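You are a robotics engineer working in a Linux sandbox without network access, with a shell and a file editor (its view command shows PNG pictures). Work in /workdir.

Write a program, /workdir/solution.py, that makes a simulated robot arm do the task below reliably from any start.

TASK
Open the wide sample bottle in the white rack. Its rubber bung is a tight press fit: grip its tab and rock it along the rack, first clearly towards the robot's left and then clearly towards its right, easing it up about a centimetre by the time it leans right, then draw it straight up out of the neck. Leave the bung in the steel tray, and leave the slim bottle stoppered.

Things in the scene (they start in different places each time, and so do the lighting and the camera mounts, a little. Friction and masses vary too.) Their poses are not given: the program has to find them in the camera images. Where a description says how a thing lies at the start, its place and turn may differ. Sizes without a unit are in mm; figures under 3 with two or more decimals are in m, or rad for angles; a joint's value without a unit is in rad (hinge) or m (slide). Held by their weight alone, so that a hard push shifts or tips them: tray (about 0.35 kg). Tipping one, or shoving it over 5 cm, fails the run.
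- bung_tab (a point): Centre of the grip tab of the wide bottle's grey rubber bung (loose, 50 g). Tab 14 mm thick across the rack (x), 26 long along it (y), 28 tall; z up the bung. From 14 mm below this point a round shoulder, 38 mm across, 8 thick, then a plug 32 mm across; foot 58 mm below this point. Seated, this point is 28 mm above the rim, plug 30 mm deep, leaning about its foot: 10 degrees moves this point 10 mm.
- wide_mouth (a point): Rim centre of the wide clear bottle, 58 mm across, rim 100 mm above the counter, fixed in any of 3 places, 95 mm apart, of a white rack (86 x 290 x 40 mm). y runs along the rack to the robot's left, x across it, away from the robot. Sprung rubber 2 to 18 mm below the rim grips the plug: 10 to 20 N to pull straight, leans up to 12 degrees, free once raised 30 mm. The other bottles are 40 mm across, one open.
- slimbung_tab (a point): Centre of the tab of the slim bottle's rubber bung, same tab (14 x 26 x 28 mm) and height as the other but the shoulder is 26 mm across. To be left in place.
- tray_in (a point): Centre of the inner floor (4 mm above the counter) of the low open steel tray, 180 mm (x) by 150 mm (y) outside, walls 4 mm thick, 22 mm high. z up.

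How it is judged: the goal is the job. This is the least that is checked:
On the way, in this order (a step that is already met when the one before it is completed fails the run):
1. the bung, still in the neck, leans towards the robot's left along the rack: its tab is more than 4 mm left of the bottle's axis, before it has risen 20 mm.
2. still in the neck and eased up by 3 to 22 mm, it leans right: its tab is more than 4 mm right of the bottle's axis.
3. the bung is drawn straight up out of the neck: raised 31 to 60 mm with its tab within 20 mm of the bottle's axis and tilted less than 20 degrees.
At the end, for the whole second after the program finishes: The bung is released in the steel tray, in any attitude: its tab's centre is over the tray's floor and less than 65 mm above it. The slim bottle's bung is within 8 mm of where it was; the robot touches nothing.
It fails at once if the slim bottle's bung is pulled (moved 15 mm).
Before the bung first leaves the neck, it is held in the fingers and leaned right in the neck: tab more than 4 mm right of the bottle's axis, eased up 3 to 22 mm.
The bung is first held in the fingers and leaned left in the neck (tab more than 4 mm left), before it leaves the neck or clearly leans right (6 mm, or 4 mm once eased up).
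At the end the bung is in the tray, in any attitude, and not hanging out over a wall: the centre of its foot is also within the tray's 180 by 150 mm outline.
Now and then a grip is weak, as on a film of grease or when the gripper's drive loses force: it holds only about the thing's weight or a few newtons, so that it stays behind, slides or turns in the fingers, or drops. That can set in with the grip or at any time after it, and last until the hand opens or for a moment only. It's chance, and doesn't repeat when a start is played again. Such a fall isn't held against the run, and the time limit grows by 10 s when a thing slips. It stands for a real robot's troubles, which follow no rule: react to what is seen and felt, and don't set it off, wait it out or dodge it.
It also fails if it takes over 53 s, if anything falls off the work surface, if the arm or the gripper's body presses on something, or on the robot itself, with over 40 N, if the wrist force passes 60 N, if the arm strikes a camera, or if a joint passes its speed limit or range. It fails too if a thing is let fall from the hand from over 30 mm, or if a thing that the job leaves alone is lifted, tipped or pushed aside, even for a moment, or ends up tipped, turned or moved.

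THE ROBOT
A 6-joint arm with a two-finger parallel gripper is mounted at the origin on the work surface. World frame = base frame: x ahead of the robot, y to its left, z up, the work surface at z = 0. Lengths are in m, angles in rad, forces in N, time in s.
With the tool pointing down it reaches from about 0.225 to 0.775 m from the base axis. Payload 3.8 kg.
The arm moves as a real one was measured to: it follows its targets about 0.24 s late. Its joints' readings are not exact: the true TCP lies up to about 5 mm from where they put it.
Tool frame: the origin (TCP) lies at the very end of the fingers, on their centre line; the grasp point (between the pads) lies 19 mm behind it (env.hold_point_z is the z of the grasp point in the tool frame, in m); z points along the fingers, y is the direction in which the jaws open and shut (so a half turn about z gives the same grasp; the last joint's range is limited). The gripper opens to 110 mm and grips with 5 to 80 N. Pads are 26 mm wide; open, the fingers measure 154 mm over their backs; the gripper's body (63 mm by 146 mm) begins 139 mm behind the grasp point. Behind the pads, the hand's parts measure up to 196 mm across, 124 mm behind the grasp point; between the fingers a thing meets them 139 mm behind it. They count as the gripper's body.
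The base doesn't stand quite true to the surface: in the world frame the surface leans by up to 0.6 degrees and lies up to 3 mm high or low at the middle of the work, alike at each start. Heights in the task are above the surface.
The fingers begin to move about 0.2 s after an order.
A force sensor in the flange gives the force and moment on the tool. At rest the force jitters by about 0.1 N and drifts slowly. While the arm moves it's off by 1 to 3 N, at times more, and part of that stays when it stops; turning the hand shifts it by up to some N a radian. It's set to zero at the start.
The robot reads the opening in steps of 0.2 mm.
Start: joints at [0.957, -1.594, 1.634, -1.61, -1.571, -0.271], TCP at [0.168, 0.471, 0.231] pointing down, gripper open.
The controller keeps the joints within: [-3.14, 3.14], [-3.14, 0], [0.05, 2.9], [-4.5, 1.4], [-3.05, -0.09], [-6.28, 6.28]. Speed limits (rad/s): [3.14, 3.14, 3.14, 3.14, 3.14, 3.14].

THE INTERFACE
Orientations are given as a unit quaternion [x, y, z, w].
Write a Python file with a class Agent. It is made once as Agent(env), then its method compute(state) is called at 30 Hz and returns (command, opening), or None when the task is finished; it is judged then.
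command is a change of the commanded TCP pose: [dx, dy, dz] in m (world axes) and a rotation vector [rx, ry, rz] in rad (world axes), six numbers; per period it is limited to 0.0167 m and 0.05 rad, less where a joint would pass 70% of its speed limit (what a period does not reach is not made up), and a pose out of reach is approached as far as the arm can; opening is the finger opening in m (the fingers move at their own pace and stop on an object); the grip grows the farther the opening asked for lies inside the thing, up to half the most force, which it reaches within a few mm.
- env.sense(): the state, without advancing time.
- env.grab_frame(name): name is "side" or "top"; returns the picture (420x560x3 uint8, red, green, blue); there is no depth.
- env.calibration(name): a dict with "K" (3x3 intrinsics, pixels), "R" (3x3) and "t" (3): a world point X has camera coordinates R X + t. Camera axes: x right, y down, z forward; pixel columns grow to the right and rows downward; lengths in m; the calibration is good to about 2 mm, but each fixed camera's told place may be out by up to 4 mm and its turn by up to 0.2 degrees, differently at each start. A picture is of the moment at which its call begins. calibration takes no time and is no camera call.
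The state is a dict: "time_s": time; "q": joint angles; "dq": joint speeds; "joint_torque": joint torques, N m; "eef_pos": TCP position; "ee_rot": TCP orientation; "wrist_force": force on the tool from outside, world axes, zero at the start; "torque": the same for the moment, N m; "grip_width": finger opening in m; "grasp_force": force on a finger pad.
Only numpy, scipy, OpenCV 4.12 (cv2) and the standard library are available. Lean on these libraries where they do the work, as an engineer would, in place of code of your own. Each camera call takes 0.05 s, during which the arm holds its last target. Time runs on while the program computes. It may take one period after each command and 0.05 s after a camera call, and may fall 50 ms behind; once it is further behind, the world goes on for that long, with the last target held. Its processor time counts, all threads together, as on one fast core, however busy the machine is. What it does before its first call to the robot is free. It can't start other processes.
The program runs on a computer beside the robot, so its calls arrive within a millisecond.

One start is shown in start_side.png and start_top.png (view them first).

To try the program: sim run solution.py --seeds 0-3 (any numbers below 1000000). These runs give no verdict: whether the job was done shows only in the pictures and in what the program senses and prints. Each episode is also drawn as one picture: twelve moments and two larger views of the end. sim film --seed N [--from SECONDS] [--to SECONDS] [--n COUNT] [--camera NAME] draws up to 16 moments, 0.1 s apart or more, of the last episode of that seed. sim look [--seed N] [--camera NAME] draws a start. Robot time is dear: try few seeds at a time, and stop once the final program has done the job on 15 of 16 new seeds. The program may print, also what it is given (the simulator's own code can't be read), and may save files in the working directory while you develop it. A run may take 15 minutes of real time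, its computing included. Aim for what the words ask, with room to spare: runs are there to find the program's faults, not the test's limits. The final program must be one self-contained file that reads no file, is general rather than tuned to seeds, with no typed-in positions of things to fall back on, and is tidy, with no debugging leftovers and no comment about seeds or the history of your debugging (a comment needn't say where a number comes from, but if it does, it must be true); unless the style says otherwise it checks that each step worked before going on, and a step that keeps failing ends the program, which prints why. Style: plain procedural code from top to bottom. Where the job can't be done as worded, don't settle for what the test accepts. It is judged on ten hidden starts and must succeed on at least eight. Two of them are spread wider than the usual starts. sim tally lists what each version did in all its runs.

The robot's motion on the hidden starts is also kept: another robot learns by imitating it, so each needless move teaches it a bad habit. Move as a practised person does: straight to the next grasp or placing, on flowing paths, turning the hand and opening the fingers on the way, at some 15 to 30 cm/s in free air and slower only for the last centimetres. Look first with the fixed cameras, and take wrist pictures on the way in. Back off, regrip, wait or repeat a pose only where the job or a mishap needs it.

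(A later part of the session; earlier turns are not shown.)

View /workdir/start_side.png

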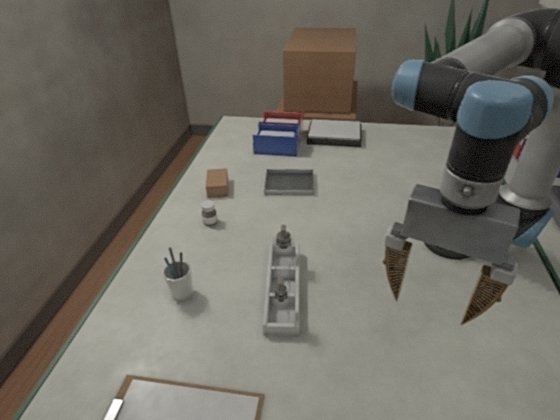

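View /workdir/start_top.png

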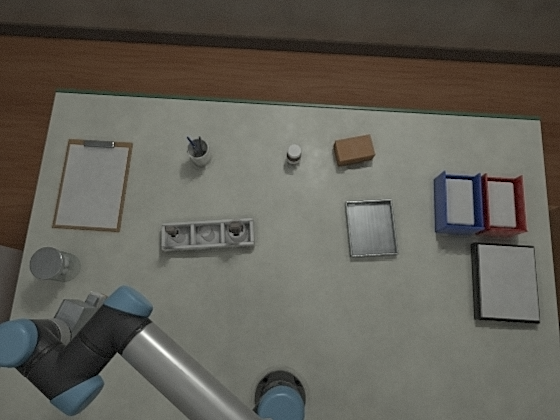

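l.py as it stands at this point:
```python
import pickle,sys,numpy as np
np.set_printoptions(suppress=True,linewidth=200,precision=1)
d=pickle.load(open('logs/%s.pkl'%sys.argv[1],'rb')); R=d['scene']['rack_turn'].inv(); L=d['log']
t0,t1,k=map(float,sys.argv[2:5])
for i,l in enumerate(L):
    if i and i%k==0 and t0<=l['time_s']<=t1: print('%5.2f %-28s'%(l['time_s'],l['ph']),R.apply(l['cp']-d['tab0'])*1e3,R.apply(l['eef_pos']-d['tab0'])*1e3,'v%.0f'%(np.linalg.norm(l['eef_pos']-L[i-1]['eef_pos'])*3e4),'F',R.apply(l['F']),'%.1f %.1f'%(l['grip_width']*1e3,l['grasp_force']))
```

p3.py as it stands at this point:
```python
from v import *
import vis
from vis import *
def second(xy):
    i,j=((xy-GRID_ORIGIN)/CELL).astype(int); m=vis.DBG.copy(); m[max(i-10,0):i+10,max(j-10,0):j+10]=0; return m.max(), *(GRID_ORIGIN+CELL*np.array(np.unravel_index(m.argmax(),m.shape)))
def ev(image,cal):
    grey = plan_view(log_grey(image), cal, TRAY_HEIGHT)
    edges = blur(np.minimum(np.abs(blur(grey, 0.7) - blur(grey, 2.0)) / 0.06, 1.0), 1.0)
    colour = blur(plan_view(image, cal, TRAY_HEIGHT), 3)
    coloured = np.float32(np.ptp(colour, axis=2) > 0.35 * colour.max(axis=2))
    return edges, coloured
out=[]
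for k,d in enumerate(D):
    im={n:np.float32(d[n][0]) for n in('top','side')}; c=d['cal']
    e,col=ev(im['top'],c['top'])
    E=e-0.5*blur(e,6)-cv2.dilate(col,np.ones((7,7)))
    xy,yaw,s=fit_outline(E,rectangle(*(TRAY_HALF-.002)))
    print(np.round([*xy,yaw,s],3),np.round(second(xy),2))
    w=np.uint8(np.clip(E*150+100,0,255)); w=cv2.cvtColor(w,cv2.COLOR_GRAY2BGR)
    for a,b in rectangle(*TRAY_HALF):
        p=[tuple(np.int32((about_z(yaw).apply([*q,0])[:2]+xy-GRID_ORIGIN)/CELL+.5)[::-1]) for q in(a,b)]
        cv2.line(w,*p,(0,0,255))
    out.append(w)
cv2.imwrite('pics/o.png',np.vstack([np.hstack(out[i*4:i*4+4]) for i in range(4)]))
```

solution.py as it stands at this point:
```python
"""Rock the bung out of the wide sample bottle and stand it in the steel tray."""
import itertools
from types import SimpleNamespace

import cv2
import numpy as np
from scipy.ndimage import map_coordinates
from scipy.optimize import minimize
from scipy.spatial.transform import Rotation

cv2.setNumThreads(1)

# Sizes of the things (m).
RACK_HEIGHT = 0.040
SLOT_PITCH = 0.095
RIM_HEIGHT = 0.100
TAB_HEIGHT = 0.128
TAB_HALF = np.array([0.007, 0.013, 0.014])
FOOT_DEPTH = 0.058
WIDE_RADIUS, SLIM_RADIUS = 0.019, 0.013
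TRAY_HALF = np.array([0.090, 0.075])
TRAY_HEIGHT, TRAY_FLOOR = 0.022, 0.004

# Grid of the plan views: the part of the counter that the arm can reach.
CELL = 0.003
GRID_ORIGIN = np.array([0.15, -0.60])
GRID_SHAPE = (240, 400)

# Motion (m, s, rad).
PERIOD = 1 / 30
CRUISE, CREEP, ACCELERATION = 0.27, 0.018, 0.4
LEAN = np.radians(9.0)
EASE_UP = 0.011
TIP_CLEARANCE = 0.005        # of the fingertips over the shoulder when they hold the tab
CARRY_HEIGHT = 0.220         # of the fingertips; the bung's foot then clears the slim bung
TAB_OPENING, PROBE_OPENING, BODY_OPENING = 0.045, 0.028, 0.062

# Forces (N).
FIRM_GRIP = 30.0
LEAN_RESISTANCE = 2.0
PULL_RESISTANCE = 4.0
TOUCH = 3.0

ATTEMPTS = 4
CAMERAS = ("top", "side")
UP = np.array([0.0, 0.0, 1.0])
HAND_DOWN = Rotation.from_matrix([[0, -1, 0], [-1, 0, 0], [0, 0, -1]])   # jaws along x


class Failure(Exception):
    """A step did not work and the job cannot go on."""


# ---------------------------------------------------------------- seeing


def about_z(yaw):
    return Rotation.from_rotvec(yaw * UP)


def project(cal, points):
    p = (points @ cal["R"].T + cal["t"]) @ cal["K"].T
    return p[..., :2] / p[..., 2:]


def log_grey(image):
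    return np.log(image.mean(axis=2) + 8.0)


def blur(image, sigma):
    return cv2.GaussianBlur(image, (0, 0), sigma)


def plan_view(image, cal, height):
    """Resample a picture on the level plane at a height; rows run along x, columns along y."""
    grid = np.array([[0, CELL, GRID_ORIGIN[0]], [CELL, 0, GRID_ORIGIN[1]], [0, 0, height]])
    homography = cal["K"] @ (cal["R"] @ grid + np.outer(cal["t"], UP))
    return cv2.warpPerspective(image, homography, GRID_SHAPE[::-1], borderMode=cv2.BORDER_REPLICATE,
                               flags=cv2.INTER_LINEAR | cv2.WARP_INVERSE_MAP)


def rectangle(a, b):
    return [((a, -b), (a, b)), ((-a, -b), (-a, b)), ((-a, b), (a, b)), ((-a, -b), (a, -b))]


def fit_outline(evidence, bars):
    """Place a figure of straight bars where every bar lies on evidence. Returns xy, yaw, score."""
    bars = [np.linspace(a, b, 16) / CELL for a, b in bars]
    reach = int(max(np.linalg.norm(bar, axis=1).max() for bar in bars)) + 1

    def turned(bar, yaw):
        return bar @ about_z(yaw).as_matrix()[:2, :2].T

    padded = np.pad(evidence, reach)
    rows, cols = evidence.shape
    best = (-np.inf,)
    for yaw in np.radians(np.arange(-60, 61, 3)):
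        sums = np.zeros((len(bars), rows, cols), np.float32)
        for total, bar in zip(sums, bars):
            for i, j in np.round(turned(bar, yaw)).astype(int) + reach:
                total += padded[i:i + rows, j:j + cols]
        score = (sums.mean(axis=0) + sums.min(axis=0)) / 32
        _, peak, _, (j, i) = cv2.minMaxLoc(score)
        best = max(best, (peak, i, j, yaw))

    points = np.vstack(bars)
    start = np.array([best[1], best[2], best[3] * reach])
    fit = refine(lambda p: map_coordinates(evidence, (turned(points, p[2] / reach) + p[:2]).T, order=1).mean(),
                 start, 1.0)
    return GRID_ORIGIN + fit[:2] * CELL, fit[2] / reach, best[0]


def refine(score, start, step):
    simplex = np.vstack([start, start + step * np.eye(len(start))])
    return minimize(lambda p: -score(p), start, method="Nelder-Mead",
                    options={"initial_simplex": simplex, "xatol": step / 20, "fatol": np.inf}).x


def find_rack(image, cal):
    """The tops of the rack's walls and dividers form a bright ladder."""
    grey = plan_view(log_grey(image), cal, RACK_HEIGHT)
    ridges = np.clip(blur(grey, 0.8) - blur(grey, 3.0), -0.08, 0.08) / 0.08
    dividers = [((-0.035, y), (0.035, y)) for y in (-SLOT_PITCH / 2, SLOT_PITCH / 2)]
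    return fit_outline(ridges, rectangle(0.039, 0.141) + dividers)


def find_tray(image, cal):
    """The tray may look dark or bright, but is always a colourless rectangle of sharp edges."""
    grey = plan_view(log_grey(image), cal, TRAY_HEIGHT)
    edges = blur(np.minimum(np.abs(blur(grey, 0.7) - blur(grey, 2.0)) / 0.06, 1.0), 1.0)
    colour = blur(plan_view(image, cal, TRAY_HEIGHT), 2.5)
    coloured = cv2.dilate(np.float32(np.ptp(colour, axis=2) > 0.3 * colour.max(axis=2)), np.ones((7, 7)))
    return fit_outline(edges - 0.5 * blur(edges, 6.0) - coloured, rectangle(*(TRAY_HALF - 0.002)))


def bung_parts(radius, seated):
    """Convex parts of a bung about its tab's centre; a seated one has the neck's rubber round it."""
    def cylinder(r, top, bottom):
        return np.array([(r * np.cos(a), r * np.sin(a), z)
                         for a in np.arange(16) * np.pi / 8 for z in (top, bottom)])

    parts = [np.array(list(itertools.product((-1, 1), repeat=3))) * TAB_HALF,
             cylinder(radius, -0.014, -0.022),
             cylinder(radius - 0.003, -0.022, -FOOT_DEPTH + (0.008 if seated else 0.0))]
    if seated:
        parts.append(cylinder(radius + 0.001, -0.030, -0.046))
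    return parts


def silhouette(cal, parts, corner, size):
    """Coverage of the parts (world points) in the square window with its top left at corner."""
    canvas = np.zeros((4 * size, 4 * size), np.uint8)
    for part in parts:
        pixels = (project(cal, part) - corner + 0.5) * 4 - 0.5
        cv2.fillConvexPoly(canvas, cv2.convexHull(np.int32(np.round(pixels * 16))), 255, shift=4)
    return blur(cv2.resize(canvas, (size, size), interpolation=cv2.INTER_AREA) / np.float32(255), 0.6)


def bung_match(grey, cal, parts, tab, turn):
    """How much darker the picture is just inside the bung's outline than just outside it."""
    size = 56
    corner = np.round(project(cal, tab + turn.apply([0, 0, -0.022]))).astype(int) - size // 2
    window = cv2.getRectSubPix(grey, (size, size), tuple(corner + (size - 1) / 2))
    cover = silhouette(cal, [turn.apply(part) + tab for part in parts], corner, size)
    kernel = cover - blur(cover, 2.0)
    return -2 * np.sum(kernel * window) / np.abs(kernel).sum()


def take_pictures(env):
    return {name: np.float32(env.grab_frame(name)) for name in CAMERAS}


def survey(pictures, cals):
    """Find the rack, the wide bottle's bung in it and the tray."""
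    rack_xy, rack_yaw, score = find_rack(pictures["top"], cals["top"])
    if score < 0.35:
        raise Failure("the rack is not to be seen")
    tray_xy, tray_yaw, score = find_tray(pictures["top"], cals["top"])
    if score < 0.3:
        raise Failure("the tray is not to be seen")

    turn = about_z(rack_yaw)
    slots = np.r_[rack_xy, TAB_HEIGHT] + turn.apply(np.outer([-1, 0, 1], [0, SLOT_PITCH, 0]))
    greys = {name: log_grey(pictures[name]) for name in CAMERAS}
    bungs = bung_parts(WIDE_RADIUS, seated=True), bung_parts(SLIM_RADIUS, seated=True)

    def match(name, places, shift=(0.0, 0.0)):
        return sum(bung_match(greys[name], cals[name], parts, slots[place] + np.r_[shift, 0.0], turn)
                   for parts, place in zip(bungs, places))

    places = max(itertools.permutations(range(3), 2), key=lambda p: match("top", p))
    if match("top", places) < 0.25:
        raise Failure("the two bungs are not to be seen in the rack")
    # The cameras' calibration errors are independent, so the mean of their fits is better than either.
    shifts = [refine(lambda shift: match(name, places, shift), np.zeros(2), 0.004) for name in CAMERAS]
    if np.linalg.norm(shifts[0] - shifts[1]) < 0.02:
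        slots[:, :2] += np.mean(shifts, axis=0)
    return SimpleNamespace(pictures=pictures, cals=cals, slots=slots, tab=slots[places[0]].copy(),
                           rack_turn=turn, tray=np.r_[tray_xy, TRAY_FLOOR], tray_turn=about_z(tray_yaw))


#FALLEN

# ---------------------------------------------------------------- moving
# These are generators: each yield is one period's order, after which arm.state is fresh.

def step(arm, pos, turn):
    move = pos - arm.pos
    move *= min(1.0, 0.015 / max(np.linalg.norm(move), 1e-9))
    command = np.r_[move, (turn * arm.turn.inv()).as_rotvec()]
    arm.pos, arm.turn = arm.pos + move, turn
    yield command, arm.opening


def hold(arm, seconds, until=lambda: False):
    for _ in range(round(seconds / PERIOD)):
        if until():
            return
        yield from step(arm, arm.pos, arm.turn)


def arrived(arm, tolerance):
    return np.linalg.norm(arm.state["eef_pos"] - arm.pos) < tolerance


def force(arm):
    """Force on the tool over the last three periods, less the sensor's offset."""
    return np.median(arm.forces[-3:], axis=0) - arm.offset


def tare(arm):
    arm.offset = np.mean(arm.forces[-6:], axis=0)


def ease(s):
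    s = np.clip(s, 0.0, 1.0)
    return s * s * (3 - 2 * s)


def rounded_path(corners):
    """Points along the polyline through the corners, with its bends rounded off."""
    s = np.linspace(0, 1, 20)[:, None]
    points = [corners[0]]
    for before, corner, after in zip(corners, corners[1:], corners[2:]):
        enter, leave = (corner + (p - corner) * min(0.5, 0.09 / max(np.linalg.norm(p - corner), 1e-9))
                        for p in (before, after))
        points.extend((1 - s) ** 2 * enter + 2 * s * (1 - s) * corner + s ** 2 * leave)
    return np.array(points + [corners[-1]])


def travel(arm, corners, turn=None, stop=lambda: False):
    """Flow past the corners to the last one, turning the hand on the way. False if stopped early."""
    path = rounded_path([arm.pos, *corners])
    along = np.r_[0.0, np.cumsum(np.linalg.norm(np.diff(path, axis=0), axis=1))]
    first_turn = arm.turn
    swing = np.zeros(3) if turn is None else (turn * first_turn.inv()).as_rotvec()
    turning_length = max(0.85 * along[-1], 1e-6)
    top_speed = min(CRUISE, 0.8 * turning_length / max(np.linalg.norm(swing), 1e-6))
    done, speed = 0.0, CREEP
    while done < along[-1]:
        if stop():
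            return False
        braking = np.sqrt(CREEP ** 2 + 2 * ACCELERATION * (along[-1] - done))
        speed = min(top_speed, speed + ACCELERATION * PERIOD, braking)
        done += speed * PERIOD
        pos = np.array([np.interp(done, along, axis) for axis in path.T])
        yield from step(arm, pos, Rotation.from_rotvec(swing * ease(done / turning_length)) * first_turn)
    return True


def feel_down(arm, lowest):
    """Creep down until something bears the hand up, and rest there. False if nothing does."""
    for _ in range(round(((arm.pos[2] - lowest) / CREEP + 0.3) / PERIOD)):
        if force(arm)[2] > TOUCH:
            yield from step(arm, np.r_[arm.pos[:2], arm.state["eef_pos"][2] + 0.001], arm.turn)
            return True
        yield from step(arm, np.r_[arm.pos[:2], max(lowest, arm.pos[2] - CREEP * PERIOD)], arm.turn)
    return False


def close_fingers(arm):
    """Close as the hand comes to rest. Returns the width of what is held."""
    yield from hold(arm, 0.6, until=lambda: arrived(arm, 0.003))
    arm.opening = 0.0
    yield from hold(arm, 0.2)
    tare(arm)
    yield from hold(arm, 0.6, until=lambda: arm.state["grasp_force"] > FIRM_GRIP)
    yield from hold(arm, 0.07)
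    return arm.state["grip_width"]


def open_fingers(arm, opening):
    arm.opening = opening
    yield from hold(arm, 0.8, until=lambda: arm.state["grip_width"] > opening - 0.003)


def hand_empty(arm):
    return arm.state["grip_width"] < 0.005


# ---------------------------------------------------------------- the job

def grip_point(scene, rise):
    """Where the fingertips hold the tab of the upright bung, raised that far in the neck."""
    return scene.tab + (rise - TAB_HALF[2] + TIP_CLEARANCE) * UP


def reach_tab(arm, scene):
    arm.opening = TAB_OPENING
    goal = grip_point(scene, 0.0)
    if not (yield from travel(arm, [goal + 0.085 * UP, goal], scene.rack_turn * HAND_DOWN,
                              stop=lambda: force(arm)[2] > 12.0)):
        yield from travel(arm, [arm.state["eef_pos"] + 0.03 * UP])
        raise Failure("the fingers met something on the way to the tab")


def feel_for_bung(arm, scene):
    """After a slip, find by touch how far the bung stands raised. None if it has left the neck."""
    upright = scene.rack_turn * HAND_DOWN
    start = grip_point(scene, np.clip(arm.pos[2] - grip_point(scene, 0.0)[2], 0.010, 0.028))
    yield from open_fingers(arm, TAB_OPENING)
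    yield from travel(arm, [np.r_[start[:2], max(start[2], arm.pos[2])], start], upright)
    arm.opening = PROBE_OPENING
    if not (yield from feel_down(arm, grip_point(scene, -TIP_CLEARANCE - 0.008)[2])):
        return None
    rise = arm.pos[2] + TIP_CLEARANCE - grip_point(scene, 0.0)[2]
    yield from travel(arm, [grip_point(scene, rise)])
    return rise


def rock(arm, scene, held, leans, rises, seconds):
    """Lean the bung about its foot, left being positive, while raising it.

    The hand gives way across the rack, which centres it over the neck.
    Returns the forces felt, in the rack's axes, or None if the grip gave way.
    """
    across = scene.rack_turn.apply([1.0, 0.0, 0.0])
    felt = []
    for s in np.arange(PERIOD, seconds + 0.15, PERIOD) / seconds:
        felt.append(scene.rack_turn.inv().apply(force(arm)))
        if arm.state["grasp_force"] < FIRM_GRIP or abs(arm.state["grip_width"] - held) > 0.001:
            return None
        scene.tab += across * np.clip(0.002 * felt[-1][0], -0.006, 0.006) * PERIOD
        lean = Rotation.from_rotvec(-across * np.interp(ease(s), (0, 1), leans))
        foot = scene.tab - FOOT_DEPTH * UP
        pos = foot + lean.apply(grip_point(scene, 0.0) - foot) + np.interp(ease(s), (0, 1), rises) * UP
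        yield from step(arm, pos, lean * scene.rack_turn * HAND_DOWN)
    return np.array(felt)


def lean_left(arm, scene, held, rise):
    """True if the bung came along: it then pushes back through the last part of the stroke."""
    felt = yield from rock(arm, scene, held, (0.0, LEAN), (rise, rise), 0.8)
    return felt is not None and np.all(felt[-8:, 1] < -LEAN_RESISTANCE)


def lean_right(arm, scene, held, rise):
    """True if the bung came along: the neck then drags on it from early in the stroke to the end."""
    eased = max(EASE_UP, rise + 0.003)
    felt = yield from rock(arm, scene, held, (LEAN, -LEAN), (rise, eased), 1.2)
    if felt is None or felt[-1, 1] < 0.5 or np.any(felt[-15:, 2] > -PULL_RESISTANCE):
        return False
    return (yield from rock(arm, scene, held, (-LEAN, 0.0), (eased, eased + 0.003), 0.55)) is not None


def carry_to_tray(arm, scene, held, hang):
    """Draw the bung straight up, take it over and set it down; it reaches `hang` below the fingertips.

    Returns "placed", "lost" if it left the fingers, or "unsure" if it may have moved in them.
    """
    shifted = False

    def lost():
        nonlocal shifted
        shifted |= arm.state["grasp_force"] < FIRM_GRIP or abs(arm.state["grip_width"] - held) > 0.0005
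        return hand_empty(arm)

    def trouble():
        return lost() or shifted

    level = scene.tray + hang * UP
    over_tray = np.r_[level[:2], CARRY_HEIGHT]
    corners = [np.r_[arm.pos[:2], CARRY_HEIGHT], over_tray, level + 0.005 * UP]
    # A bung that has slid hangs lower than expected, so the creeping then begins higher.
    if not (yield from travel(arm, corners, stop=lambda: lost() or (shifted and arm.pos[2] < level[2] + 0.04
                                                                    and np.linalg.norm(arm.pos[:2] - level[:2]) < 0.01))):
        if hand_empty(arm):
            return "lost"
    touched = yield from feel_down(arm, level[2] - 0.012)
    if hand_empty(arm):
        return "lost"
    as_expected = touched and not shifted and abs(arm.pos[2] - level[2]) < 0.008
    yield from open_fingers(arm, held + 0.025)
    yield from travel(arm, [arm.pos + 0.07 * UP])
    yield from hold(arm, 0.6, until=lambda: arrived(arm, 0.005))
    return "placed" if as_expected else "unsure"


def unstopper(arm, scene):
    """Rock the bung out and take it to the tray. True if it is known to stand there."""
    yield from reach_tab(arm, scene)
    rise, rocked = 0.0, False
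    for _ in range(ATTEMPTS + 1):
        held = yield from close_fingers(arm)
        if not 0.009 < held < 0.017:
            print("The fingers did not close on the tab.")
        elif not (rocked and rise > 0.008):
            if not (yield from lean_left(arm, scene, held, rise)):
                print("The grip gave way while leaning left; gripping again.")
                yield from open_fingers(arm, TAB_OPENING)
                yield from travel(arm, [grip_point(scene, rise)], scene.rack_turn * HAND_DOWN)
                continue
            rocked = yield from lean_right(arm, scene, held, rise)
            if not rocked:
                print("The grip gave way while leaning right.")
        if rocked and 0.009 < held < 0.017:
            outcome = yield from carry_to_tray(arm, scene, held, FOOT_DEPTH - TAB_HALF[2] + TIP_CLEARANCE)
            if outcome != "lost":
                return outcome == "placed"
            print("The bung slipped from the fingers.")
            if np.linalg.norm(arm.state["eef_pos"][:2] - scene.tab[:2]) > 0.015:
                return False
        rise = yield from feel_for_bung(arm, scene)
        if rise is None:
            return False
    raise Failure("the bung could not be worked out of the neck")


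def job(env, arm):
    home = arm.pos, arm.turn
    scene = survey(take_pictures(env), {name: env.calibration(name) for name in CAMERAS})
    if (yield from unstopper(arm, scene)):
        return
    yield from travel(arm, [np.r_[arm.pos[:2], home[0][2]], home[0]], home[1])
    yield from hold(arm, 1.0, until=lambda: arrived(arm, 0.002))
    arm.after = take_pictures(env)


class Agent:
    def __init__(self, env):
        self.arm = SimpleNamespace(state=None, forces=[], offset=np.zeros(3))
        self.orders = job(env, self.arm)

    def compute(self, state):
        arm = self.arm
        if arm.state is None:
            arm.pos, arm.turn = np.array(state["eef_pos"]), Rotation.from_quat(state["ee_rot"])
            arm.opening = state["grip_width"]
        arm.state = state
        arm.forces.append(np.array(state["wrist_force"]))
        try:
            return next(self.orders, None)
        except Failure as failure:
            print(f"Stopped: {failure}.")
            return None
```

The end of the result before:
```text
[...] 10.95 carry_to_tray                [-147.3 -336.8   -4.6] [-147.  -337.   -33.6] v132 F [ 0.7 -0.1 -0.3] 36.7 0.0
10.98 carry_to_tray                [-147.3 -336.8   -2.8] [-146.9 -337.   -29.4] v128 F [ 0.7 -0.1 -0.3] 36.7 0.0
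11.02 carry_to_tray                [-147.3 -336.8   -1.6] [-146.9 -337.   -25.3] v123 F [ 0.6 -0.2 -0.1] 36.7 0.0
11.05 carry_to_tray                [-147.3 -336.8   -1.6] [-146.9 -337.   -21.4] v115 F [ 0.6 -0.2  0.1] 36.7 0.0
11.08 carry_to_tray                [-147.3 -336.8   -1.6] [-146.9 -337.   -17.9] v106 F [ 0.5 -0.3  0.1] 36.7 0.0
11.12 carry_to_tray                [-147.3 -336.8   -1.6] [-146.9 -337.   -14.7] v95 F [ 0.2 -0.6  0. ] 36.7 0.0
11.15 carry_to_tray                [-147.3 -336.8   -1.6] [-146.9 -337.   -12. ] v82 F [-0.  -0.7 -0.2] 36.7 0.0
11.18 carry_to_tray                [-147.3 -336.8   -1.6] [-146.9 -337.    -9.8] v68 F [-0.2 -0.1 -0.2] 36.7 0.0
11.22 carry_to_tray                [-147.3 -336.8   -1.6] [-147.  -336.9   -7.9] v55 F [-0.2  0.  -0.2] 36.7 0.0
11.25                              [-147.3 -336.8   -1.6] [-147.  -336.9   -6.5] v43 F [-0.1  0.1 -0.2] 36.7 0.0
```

```bash
cd /workdir; python3 - <<'E'
s=open('solution.py').read()
s=s.replace("0.27, 0.018, 0.4","0.27, 0.012, 0.4").replace("0.002 * felt","0.0015 * felt")
s=s.replace("if force(arm)[2] > TOUCH:","if arm.forces[-1][2] - arm.offset[2] > TOUCH:").replace('arm.state["eef_pos"][2] + 0.001]','arm.state["eef_pos"][2] + 0.0015]')
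open('solution.py','w').write(s)
E
python3 mk.py "('ph==\"carry_to_tray\" and np.linalg.norm(st[\"eef_pos\"][:2]-sc.tab[:2])>np.linalg.norm(sc.tray[:2]-sc.tab[:2])*(0.03+0.7*((G[\"tab0\"][0]*1e4)%1))',0.3,0.02)"; rm logs/*; sim run dev.py --seeds 6-15 | grep -v -e drawn -e printed
cat > f0.py <<'E'
import pickle,glob,cv2,numpy as np
from solution import *
out=[]
for f in sorted(glob.glob('logs/*.pkl')):
    d=pickle.load(open(f,'rb')); sc=d['scene']
    if len(d['pics'])<2: continue
    r=[]
    for n in CAMERAS:
        u=project(sc['cals'][n],(sc['slots'][1]*.6+sc['tray']*.4)*[1,1,0.3]).astype(int)
        w=120 if n=='top' else 70
        a,b=[np.float32(p[n][u[1]-65:u[1]+65,u[0]-w:u[0]+w,::-1]) for p in d['pics'][:2]]
        r+=[b*1.3,128+200*(np.log(b+8)-np.log(a+8))]
    out.append(np.hstack(r)); print(f)
cv2.imwrite('pics/o.png',cv2.resize(np.vstack(out).clip(0,255).astype('uint8'),None,fx=1.7,fy=1.7))
E
python3 f0.py
```

View /workdir/pics/o.png

```text
seed 6: ran (14.99 s, 0.19 s of it while the program computed)
  peaks (forces smoothed over 0.04 s; joint_speed as a share of its limit): {'wrist_N': 10.84, 'joint_speed': 0.27}
    inject 8.59
    The bung slipped from the fingers.
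    624_114 xshift 0.7 placez [] Fx0 [-1.2] left Fy [-2.8 -2.9 -3.  -3.1] right Fy [3.1] Fz [-7.7 -7.2 -7.6 -7.2 -7.1]
seed 7: ran (19.25 s, 0.28 s of it while the program computed)
  peaks (forces smoothed over 0.04 s; joint_speed as a share of its limit): {'wrist_N': 11.74, 'joint_speed': 0.27}
    inject 8.28
    The bung slipped from the fingers.
    418_97 xshift -1.5 placez [] Fx0 [-4.3] left Fy [-4.2 -4.5 -4.4 -4.3] right Fy [2.7] Fz [-9.7 -9.9 -9.5 -9.1 -9. ]
seed 8: ran (13.96 s, 0.29 s of it while the program computed)
  peaks (forces smoothed over 0.04 s; joint_speed as a share of its limit): {'wrist_N': 17.37, 'joint_speed': 0.34}
    inject 8.06
    The bung slipped from the fingers.
    476_224 xshift 2.0 placez [] Fx0 [0.6] left Fy [-2.6 -3.  -2.9 -3.1] right Fy [2.9] Fz [ -9.8 -10.  -10.  -10.4  -9.8]
seed 9: ran (13.91 s, 0.28 s of it while the program computed)
  peaks (forces smoothed over 0.04 s; joint_speed as a share of its limit): {'wrist_N': 9.88, 'joint_speed': 0.3}
    inject 8.01
    The bung slipped from the fingers.
    616_81 xshift -3.0 placez [] Fx0 [-5.7] left Fy [-3.6 -3.7 -3.6 -3.8] right Fy [2.2] Fz [ -9.7 -10.1  -9.7  -9.4  -9.6]
seed 10: ran (14.72 s, 0.26 s of it while the program computed)
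  peaks (forces smoothed over 0.04 s; joint_speed as a share of its limit): {'wrist_N': 8.25, 'joint_speed': 0.33}
    inject 8.66
    The bung slipped from the fingers.
    594_179 xshift 0.9 placez [] Fx0 [0.3] left Fy [-3.8 -4.2 -4.2 -4.7] right Fy [3.1] Fz [-8.5 -8.1 -7.8 -8.1 -7.9]
seed 11: ran (14.51 s, 0.21 s of it while the program computed)
  peaks (forces smoothed over 0.04 s; joint_speed as a share of its limit): {'wrist_N': 13.21, 'joint_speed': 0.3}
    The grip gave way while leaning left; gripping again.
    inject 8.68
    The bung slipped from the fingers.
    453_94 xshift 0.7 placez [] Fx0 [-1.1] left Fy [-4.  -3.7 -3.9 -4.1] right Fy [2.5] Fz [-9.3 -9.1 -8.8 -9.1 -8.7]
seed 12: ran (13.69 s, 0.16 s of it while the program computed)
  peaks (forces smoothed over 0.04 s; joint_speed as a share of its limit): {'wrist_N': 10.95, 'joint_speed': 0.24}
    inject 7.83
    The bung slipped from the fingers.
    524_237 xshift 0.0 placez [] Fx0 [-0.8] left Fy [-3.1 -3.1 -3.3 -3.4] right Fy [3.] Fz [-8.  -7.9 -7.9 -7.7 -7.9]
seed 13: ran (12.99 s, 0.36 s of it while the program computed)
  peaks (forces smoothed over 0.04 s; joint_speed as a share of its limit): {'wrist_N': 9.15, 'joint_speed': 0.24}
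    inject 7.72
    The bung slipped from the fingers.
    611_236 xshift -2.8 placez [] Fx0 [-4.6] left Fy [-3.7 -3.4 -3.5 -3.5] right Fy [2.3] Fz [-9.3 -9.2 -9.1 -8.9 -8.5]
seed 14: ran (13.66 s, 0.16 s of it while the program computed)
  peaks (forces smoothed over 0.04 s; joint_speed as a share of its limit): {'wrist_N': 9.86, 'joint_speed': 0.32}
    inject 7.96
    The bung slipped from the fingers.
    569_266 xshift 1.1 placez [] Fx0 [-0.1] left Fy [-3.  -2.9 -3.3 -3.3] right Fy [2.6] Fz [-9.9 -9.5 -9.7 -9.3 -9.3]
seed 15: ran (11.6 s, 0.17 s of it while the program computed)
  peaks (forces smoothed over 0.04 s; joint_speed as a share of its limit): {'wrist_N': 9.35, 'joint_speed': 0.21}
    inject 6.77
    The bung slipped from the fingers.
    446_332 xshift 1.5 placez [] Fx0 [1.] left Fy [-3.3 -3.4 -3.8 -3.8] right Fy [3.] Fz [-7.8 -7.8 -7.7 -7.1 -6.7]
10 run
logs/418_97.pkl
logs/446_332.pkl
logs/453_94.pkl
logs/476_224.pkl
logs/524_237.pkl
logs/569_266.pkl
logs/594_179.pkl
logs/611_236.pkl
logs/616_81.pkl
logs/624_114.pkl
```

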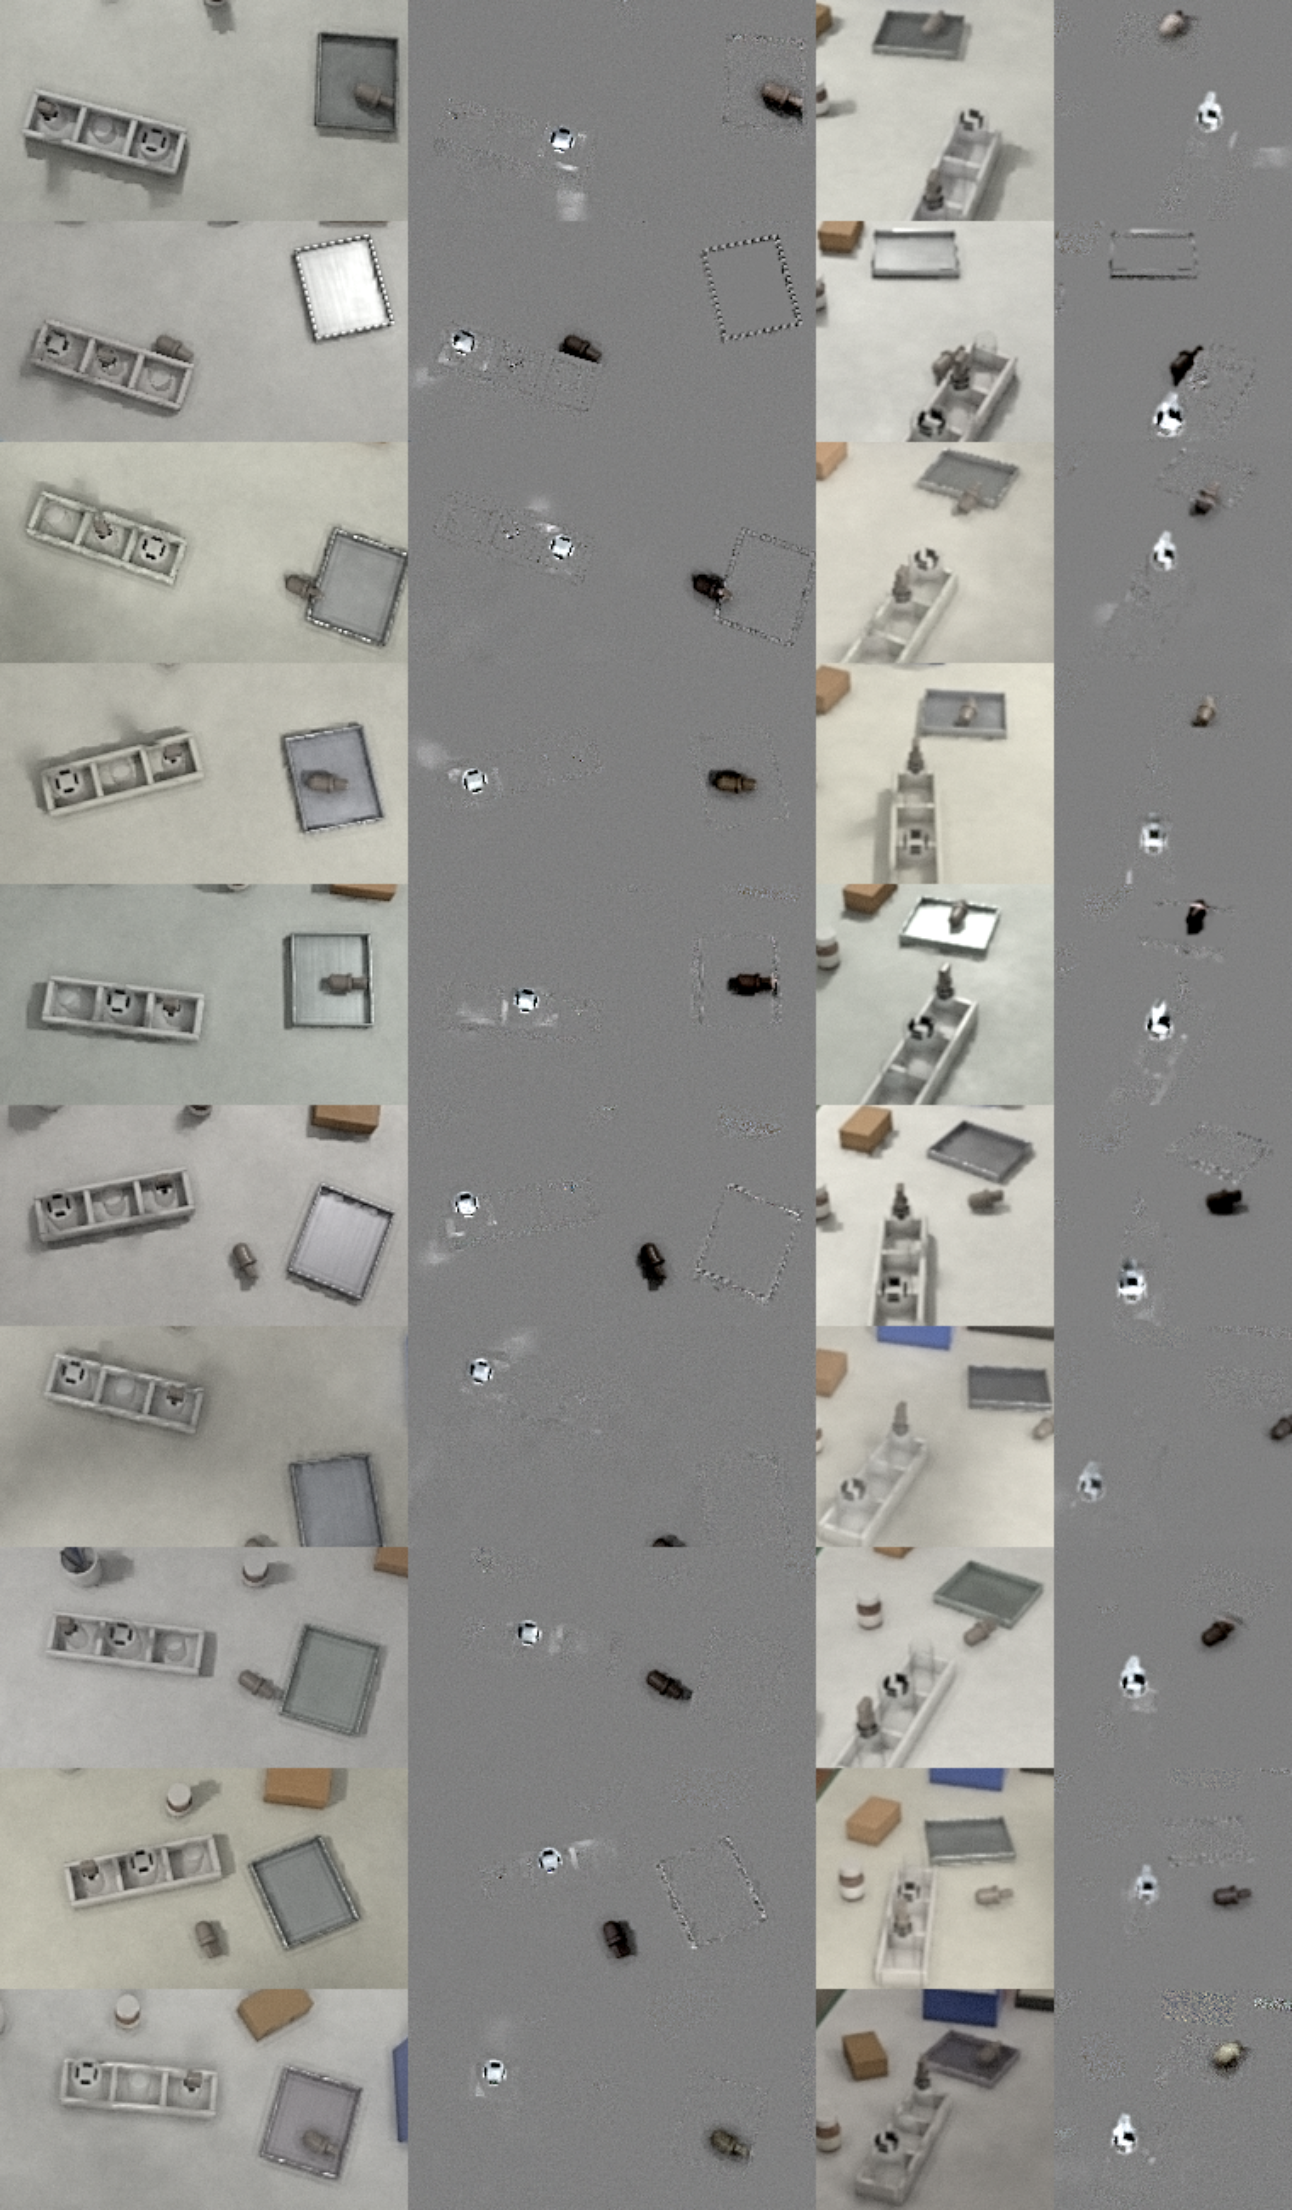

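```bash
cd /workdir; python3 l.py 418_97 8 20 12; python3 l.py 453_94 2.9 5.5 3
python3 - <<'E'
s=open('solution.py').read()
s=s.replace('''def bung_match(grey, cal, parts, tab, turn):
    """How much darker the picture is just inside the bung's outline than just outside it."""
    size = 56
    corner = np.round(project(cal, tab + turn.apply([0, 0, -0.022]))).astype(int) - size // 2
    window = cv2.getRectSubPix(grey, (size, size), tuple(corner + (size - 1) / 2))
    cover = silhouette(cal, [turn.apply(part) + tab for part in parts], corner, size)
''','''def bung_match(grey, cal, parts, tab, turn):
    """How much darker the picture is just inside the bung's outline than just outside it."""
    window, cover = overlay(grey, cal, parts, tab, turn)
''')
a=s.index('def silhouette'); b=s.index('def bung_match')
s=s[:a]+'''def overlay(image, cal, parts, tab, turn):
    """A window of the image round a bung in the given pose, and how far the bung covers each pixel."""
    size = 56
    corner = np.round(project(cal, tab + turn.apply(BUNG_MIDDLE))) - size // 2
    window = cv2.getRectSubPix(image, (size, size), tuple(corner + (size - 1) / 2))
    canvas = np.zeros((4 * size, 4 * size), np.uint8)
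    for part in parts:
        pixels = (project(cal, turn.apply(part) + tab) - corner + 0.5) * 4 - 0.5
        cv2.fillConvexPoly(canvas, cv2.convexHull(np.int32(np.round(pixels * 16))), 255, shift=4)
    return window, blur(cv2.resize(canvas, (size, size), interpolation=cv2.INTER_AREA) / np.float32(255), 0.6)


'''+s[b:]
s=s.replace("FOOT_DEPTH = 0.058\n","FOOT_DEPTH = 0.058\nBUNG_MIDDLE = np.array([0.0, 0.0, -0.022])   # from the tab's centre\n")
s=s.replace('''        slots[:, :2] += np.mean(shifts, axis=0)
''','''        slots[:, :2] += np.mean(shifts, axis=0)
        cals = {name: dict(cals[name], t=cals[name]["t"] + cals[name]["R"][:, :2] @ (shift - np.mean(shifts, axis=0)))
                for name, shift in zip(CAMERAS, shifts)}
''')
s=s.replace('#FALLEN\n','''def newly_bung(before, after):
    """Per pixel, 0 to 1: it has changed the way it does when brownish rubber comes into it."""
    change = np.log(blur(after, 0.7) + 8.0) - np.log(blur(before, 0.7) + 8.0)
    redder = blur(change[..., 0] - change[..., 1:].mean(axis=2), 0.7)
    darker = -change.mean(axis=2)
    contrast = np.where(redder > 0.02, np.abs(darker), darker)
    return 0.6 * np.clip(redder / 0.08, 0, 1) + 0.4 * np.clip(contrast / 0.3, 0, 1)


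def find_loose_bung(scene, pictures):
    """Pose (tab centre, turn) of the bung wherever it lies, from what has changed since the start."""
    evidence = {name: newly_bung(scene.pictures[name], pictures[name]) for name in CAMERAS}
    parts = bung_parts(WIDE_RADIUS, seated=False)
    top = scene.cals["top"]

    # The blob from above, on the part of the counter within reach, gives a line of sight.
    blobs = blur(plan_view(evidence["top"], top, 0.0), 5.0)
    x, y = np.indices(GRID_SHAPE) * CELL + GRID_ORIGIN[:, None, None]
    blobs[np.hypot(x - scene.home[0], y - scene.home[1]) < 0.2] = 0.0
    _, peak, _, (j, i) = cv2.minMaxLoc(blobs)
    if peak < 0.2:
        raise Failure("the bung is not to be seen")
    spot, eye = np.array([x[i, j], y[i, j], 0.0]), -top["R"].T @ top["t"]

    def pose(p):
        turn = Rotation.from_euler("ZYZ", p[3:] / 0.03)
        return np.r_[p[:2], max(p[2], 0.016)] - turn.apply(BUNG_MIDDLE), turn

    def match(p):
        views = [overlay(evidence[name], scene.cals[name], parts, *pose(p)) for name in CAMERAS]
        return sum(np.sum(cover * (window - 0.4)) for window, cover in views)

    guesses = [np.r_[spot + (eye - spot) * height / eye[2], 0.03 * np.radians([heading, tilt, 0.0])]
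               for height in (0.02, 0.04, 0.06, 0.09, 0.125)
               for tilt, headings in ((85, range(0, 360, 30)), (40, range(0, 360, 90)), (5, (0,)))
               for heading in headings]
    fits = [refine(match, guess, 0.008) for guess in sorted(guesses, key=match)[-4:]]
    return pose(max(fits, key=match))

''')
s=s.replace("def survey(pictures, cals):","def survey(pictures, cals, home):").replace("pictures=pictures, cals=cals,","pictures=pictures, cals=cals, home=home,")
s=s.replace("for name in CAMERAS})\n    if (yield","for name in CAMERAS}, arm.pos)\n    if (yield")
open('solution.py','w').write(s)
E
cat > f1.py <<'E'
import pickle,glob,cv2,numpy as np,time,sys
from solution import *
out=[]
for f in sorted(glob.glob(sys.argv[1]+'/*.pkl')):
    d=pickle.load(open(f,'rb')); P=[{k:np.float32(v) for k,v in p.items()} for p in d['pics']]
    if len(P)<2: continue
    sc=survey(P[0],d['scene']['cals'],d['log'][0]['eef_pos'])
    for p in P[1:]:
      t=time.time(); tab,turn=find_loose_bung(sc,p); mid=tab+turn.apply(BUNG_MIDDLE)
      loc=lambda q:sc.tray_turn.inv().apply(q-sc.tray).round(3)
      print(f,mid.round(3),turn.apply(UP).round(2),loc(tab),loc(tab+turn.apply([0,0,-.058])),round(time.time()-t,2))
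      r=[]
      for n in CAMERAS:
        u=project(sc.cals[n],mid).astype(int)-24
        for im in (p[n][...,::-1]*1.4,np.dstack([newly_bung(P[0][n],p[n])*255]*3)):
          w=cv2.resize(im[u[1]:u[1]+48,u[0]:u[0]+48].clip(0,255).astype('uint8'),None,fx=5,fy=5,interpolation=cv2.INTER_CUBIC)
          for Q in bung_parts(.019,0): cv2.polylines(w,[cv2.convexHull(np.int32((project(sc.cals[n],turn.apply(Q)+tab)-u+.5)*5))],True,(0,0,255))
          r.append(w)
      out.append(np.hstack(r))
if len(out)%2: out.append(out[0]*0)
cv2.imwrite('pics/o.png',np.vstack([np.hstack(out[i:i+2]) for i in range(0,len(out),2)]))
E
cp -r logs drops; python3 f1.py drops
```

View /workdir/pics/o.png

```text
 8.38 carry_to_tray                [ 199.4 -314.8   70.1] [ 165.3 -259.    91. ] v270 F [-0.4  0.4 -0.7] 11.7 40.0
 8.78 carry_to_tray                [ 210.6 -332.3  -25.9] [ 206.4 -324.6   34.1] v248 F [ 0.  -1.1  0.7] 19.9 0.0
 9.18 carry_to_tray/feel_down      [ 210.6 -332.3  -41.9] [ 210.5 -332.1  -33.5] v62 F [ 0.2 -0.  -0.5] 0.5 0.0
 9.58 carry_to_tray/feel_down      [ 210.6 -332.3  -46.7] [ 210.6 -332.3  -43.4] v14 F [-0.4  0.3  0.4] 0.5 0.0
 9.98 carry_to_tray/feel_down      [ 210.6 -332.3  -51.5] [ 210.6 -332.3  -48.4] v12 F [-0.   0.   0.5] 0.5 0.0
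10.38 carry_to_tray/feel_down      [ 210.6 -332.3  -56.3] [ 210.6 -332.3  -53.2] v12 F [-0.4  0.1  0. ] 0.5 0.0
10.78 carry_to_tray/feel_down      [ 210.6 -332.3  -61.1] [ 210.6 -332.3  -58. ] v12 F [-0.5 -0.   0.4] 0.5 0.0
11.18 carry_to_tray/feel_down      [ 210.6 -332.3  -65.9] [ 210.6 -332.3  -62.8] v12 F [-0.3  0.2  0.5] 0.5 0.0
11.58 carry_to_tray/feel_down      [ 210.6 -332.3  -70.7] [ 210.6 -332.3  -67.6] v12 F [ 0.1 -0.4  0.1] 0.5 0.0
11.98 carry_to_tray/feel_down      [ 210.6 -332.3  -75.5] [ 210.6 -332.3  -72.4] v12 F [0.  0.1 0.4] 0.5 0.0
12.38 carry_to_tray/feel_down      [ 210.6 -332.3  -80.3] [ 210.6 -332.3  -77.2] v12 F [-0.2 -0.1  0.3] 0.5 0.0
12.78 carry_to_tray/feel_down      [ 210.6 -332.3  -85.1] [ 210.6 -332.3  -82. ] v12 F [-0.1  0.5  0.6] 0.5 0.0
13.18 carry_to_tray/feel_down      [ 210.6 -332.3  -87. ] [ 210.5 -332.3  -86.3] v6 F [-0.5  0.1  0.5] 0.5 0.0
13.58                              [ 210.6 -332.3  -58.6] [ 210.4 -332.3  -81.8] v49 F [-0.2 -0.3 -0.9] 0.5 0.0
13.98                              [ 209.8 -331.4   32. ] [ 211.  -332.5  -30.1] v201 F [-0.2 -0.1 -1.5] 0.5 0.0
14.38                              [ 166.8 -276.5  101.9] [ 200.1 -318.1   64.7] v254 F [ 0.8 -0.9 -0.1] 0.5 0.0
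14.78                              [ 100.3 -191.5  103.1] [ 143.9 -245.6  101.9] v264 F [-0.6 -0.4  0.3] 0.5 0.0
15.18                              [  33.7 -106.4  103.1] [  77.8 -160.8  103.8] v270 F [ 0.4 -0.  -0.2] 0.5 0.0
15.58                              [-32.9 -21.4 103.1] [ 11.3 -75.5 103.6] v270 F [-0.3 -0.8 -0.2] 0.5 0.0
15.98                              [-99.5  63.6 103.1] [-55.    9.6 103.3] v269 F [-0.4 -0.6  0.1] 0.5 0.0
16.38                              [-166.1  148.7  103.1] [-121.3   94.4  103.1] v269 F [-0.1 -0.5 -0.8] 0.5 0.0
16.78                              [-232.7  233.7  103.1] [-187.6  179.1  103.3] v269 F [ 0.6 -0.3 -0.2] 0.5 0.0
17.18                              [-289.7  306.6  103.1] [-253.3  262.6  103.5] v250 F [-0.1 -0.3  0.7] 0.5 0.0
17.58                              [-306.9  328.5  103.1] [-297.8  317.6  103.2] v104 F [-0.3  0.4 -0.2] 0.5 0.0
 2.91 close_fingers                [ 0.  0. -9.] [-0.6  0.7  4.6] v100 F [ 0.3 -0.6  0.1] 45.0 0.0
 3.01 close_fingers                [ 0.  0. -9.] [-0.3  0.3 -2.4] v57 F [ 0.2 -0.   0.2] 45.0 0.0
 3.11 close_fingers                [ 0.  0. -9.] [-0.1  0.1 -6. ] v27 F [ 0.2 -0.2 -0. ] 45.0 0.0
 3.21 close_fingers                [ 0.  0. -9.] [-0.1  0.1 -7.7] v12 F [-0.2 -0.1  0.1] 45.0 0.0
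 3.31 close_fingers                [ 0.  0. -9.] [-0.   0.  -8.4] v5 F [ 0.1 -0.2  0.1] 45.0 0.0
 3.41 close_fingers                [ 0.  0. -9.] [-0.   0.  -8.8] v2 F [0.1 0.1 0.1] 30.8 0.0
 3.51 close_fingers                [ 0.  0. -9.] [-0.   0.  -8.9] v1 F [-1.4 -0.2  2.2] 11.7 40.0
 3.61 lean_left                    [-0.2  0.3 -9. ] [-0.   0.  -8.9] v0 F [-1.1 -0.3  2.9] 11.7 40.0
 3.71 open_fingers                 [-0.2  0.6 -9. ] [-0.   0.1 -8.9] v0 F [-0.3  0.1  1. ] 12.3 17.5
 3.81 open_fingers                 [-0.2  0.6 -9. ] [-0.1  0.2 -8.9] v1 F [ 0.2 -0.2  1.5] 12.5 16.9
 3.91 open_fingers                 [-0.2  0.6 -9. ] [-0.1  0.3 -8.9] v3 F [ 0.5 -0.9  1. ] 17.3 0.0
 4.01 open_fingers                 [-0.2  0.6 -9. ] [-0.2  0.5 -9. ] v1 F [0.2 0.3 0.4] 40.4 0.0
 4.11 close_fingers                [-0.2  0.  -9. ] [-0.2  0.5 -9. ] v0 F [0.1 0.4 0.5] 44.5 0.0
 4.21 close_fingers                [-0.2  0.  -9. ] [-0.2  0.4 -9. ] v2 F [ 0.2 -0.   0.4] 44.9 0.0
 4.31 close_fingers                [-0.2  0.  -9. ] [-0.2  0.2 -9. ] v2 F [-0.  -0.1 -0. ] 40.2 0.0
 4.41 close_fingers                [-0.2  0.  -9. ] [-0.2  0.1 -9. ] v1 F [ 0.  -0.3 -0. ] 11.2 40.3
 4.51 lean_left                    [-0.3  0.2 -9. ] [-0.3  0.1 -9. ] v0 F [-0.8  0.1  0.5] 11.0 40.0
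 4.61 lean_left                    [-0.4  0.9 -9. ] [-0.3  0.1 -9. ] v1 F [-0.5  0.3  0.2] 11.0 40.0
 4.71 lean_left                    [-0.5  2.  -9. ] [-0.4  0.1 -9. ] v2 F [-0.4 -0.6  0.6] 11.0 40.0
 4.81 lean_left                    [-0.6  3.4 -9.1] [-0.4  0.5 -9. ] v4 F [-0.6 -1.7  1. ] 11.0 40.0
 4.91 lean_left                    [-0.6  4.8 -9.2] [-0.4  1.2 -9. ] v9 F [-0.3 -2.6  2.1] 11.0 40.0
 5.01 lean_left                    [-0.6  6.1 -9.4] [-0.3  2.3 -8.9] v11 F [-0.1 -3.6  4.1] 11.0 40.0
 5.11 lean_left                    [-0.7  7.1 -9.5] [-0.3  3.5 -8.9] v13 F [-0.7 -3.9  6.6] 11.0 40.0
 5.21 lean_left                    [-0.8  7.6 -9.6] [-0.2  4.8 -8.8] v12 F [-0.8 -3.7  9.3] 11.0 40.0
 5.31 lean_left                    [-0.9  7.7 -9.6] [-0.2  5.9 -8.8] v10 F [-0.4 -3.9 10.8] 11.0 40.0
 5.41 lean_right                   [-1.   7.6 -9.6] [-0.2  6.6 -8.7] v6 F [-0.8 -3.9 12. ] 11.0 40.0
drops/418_97.pkl [ 0.543 -0.296  0.025] [-0.3  -0.95 -0.11] [-0.038 -0.052  0.019] [-0.02   0.003  0.025] 0.25
drops/446_332.pkl [0.454 0.128 0.016] [-0.29 -0.93 -0.24] [-0.058  0.318  0.007] [-0.029  0.366  0.021] 0.26
drops/453_94.pkl [ 0.404 -0.186  0.016] [-0.33 -0.91 -0.23] [-0.036  0.07   0.007] [-0.033  0.126  0.02 ] 0.27
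drops/476_224.pkl [ 0.443 -0.246  0.023] [-0.18 -0.98 -0.09] [-0.019 -0.011  0.017] [-0.003  0.045  0.023] 0.26
drops/524_237.pkl [ 0.543 -0.18   0.026] [-0.11 -0.99 -0.01] [-0.006 -0.058  0.022] [-0.004 -0.     0.022] 0.21
drops/569_266.pkl [ 0.485 -0.074  0.016] [-0.92 -0.28  0.29] [-0.122  0.135  0.018] [-0.077  0.169  0.002] 0.19
drops/594_179.pkl [ 0.281 -0.177  0.017] [-0.43 -0.9  -0.08] [-0.082  0.13   0.012] [-0.05   0.178  0.016] 0.21
drops/611_236.pkl [ 0.528 -0.013  0.019] [-0.5  -0.86  0.08] [-0.051  0.099  0.016] [-0.037  0.155  0.012] 0.21
drops/616_81.pkl [ 0.479 -0.036  0.016] [-0.93 -0.36  0.06] [-0.019  0.208  0.013] [0.038 0.204 0.01 ] 0.22
drops/624_114.pkl [ 0.517 -0.32   0.016] [-0.58 -0.32  0.75] [-0.042 -0.038  0.029] [-0.015 -0.011 -0.015] 0.2
```

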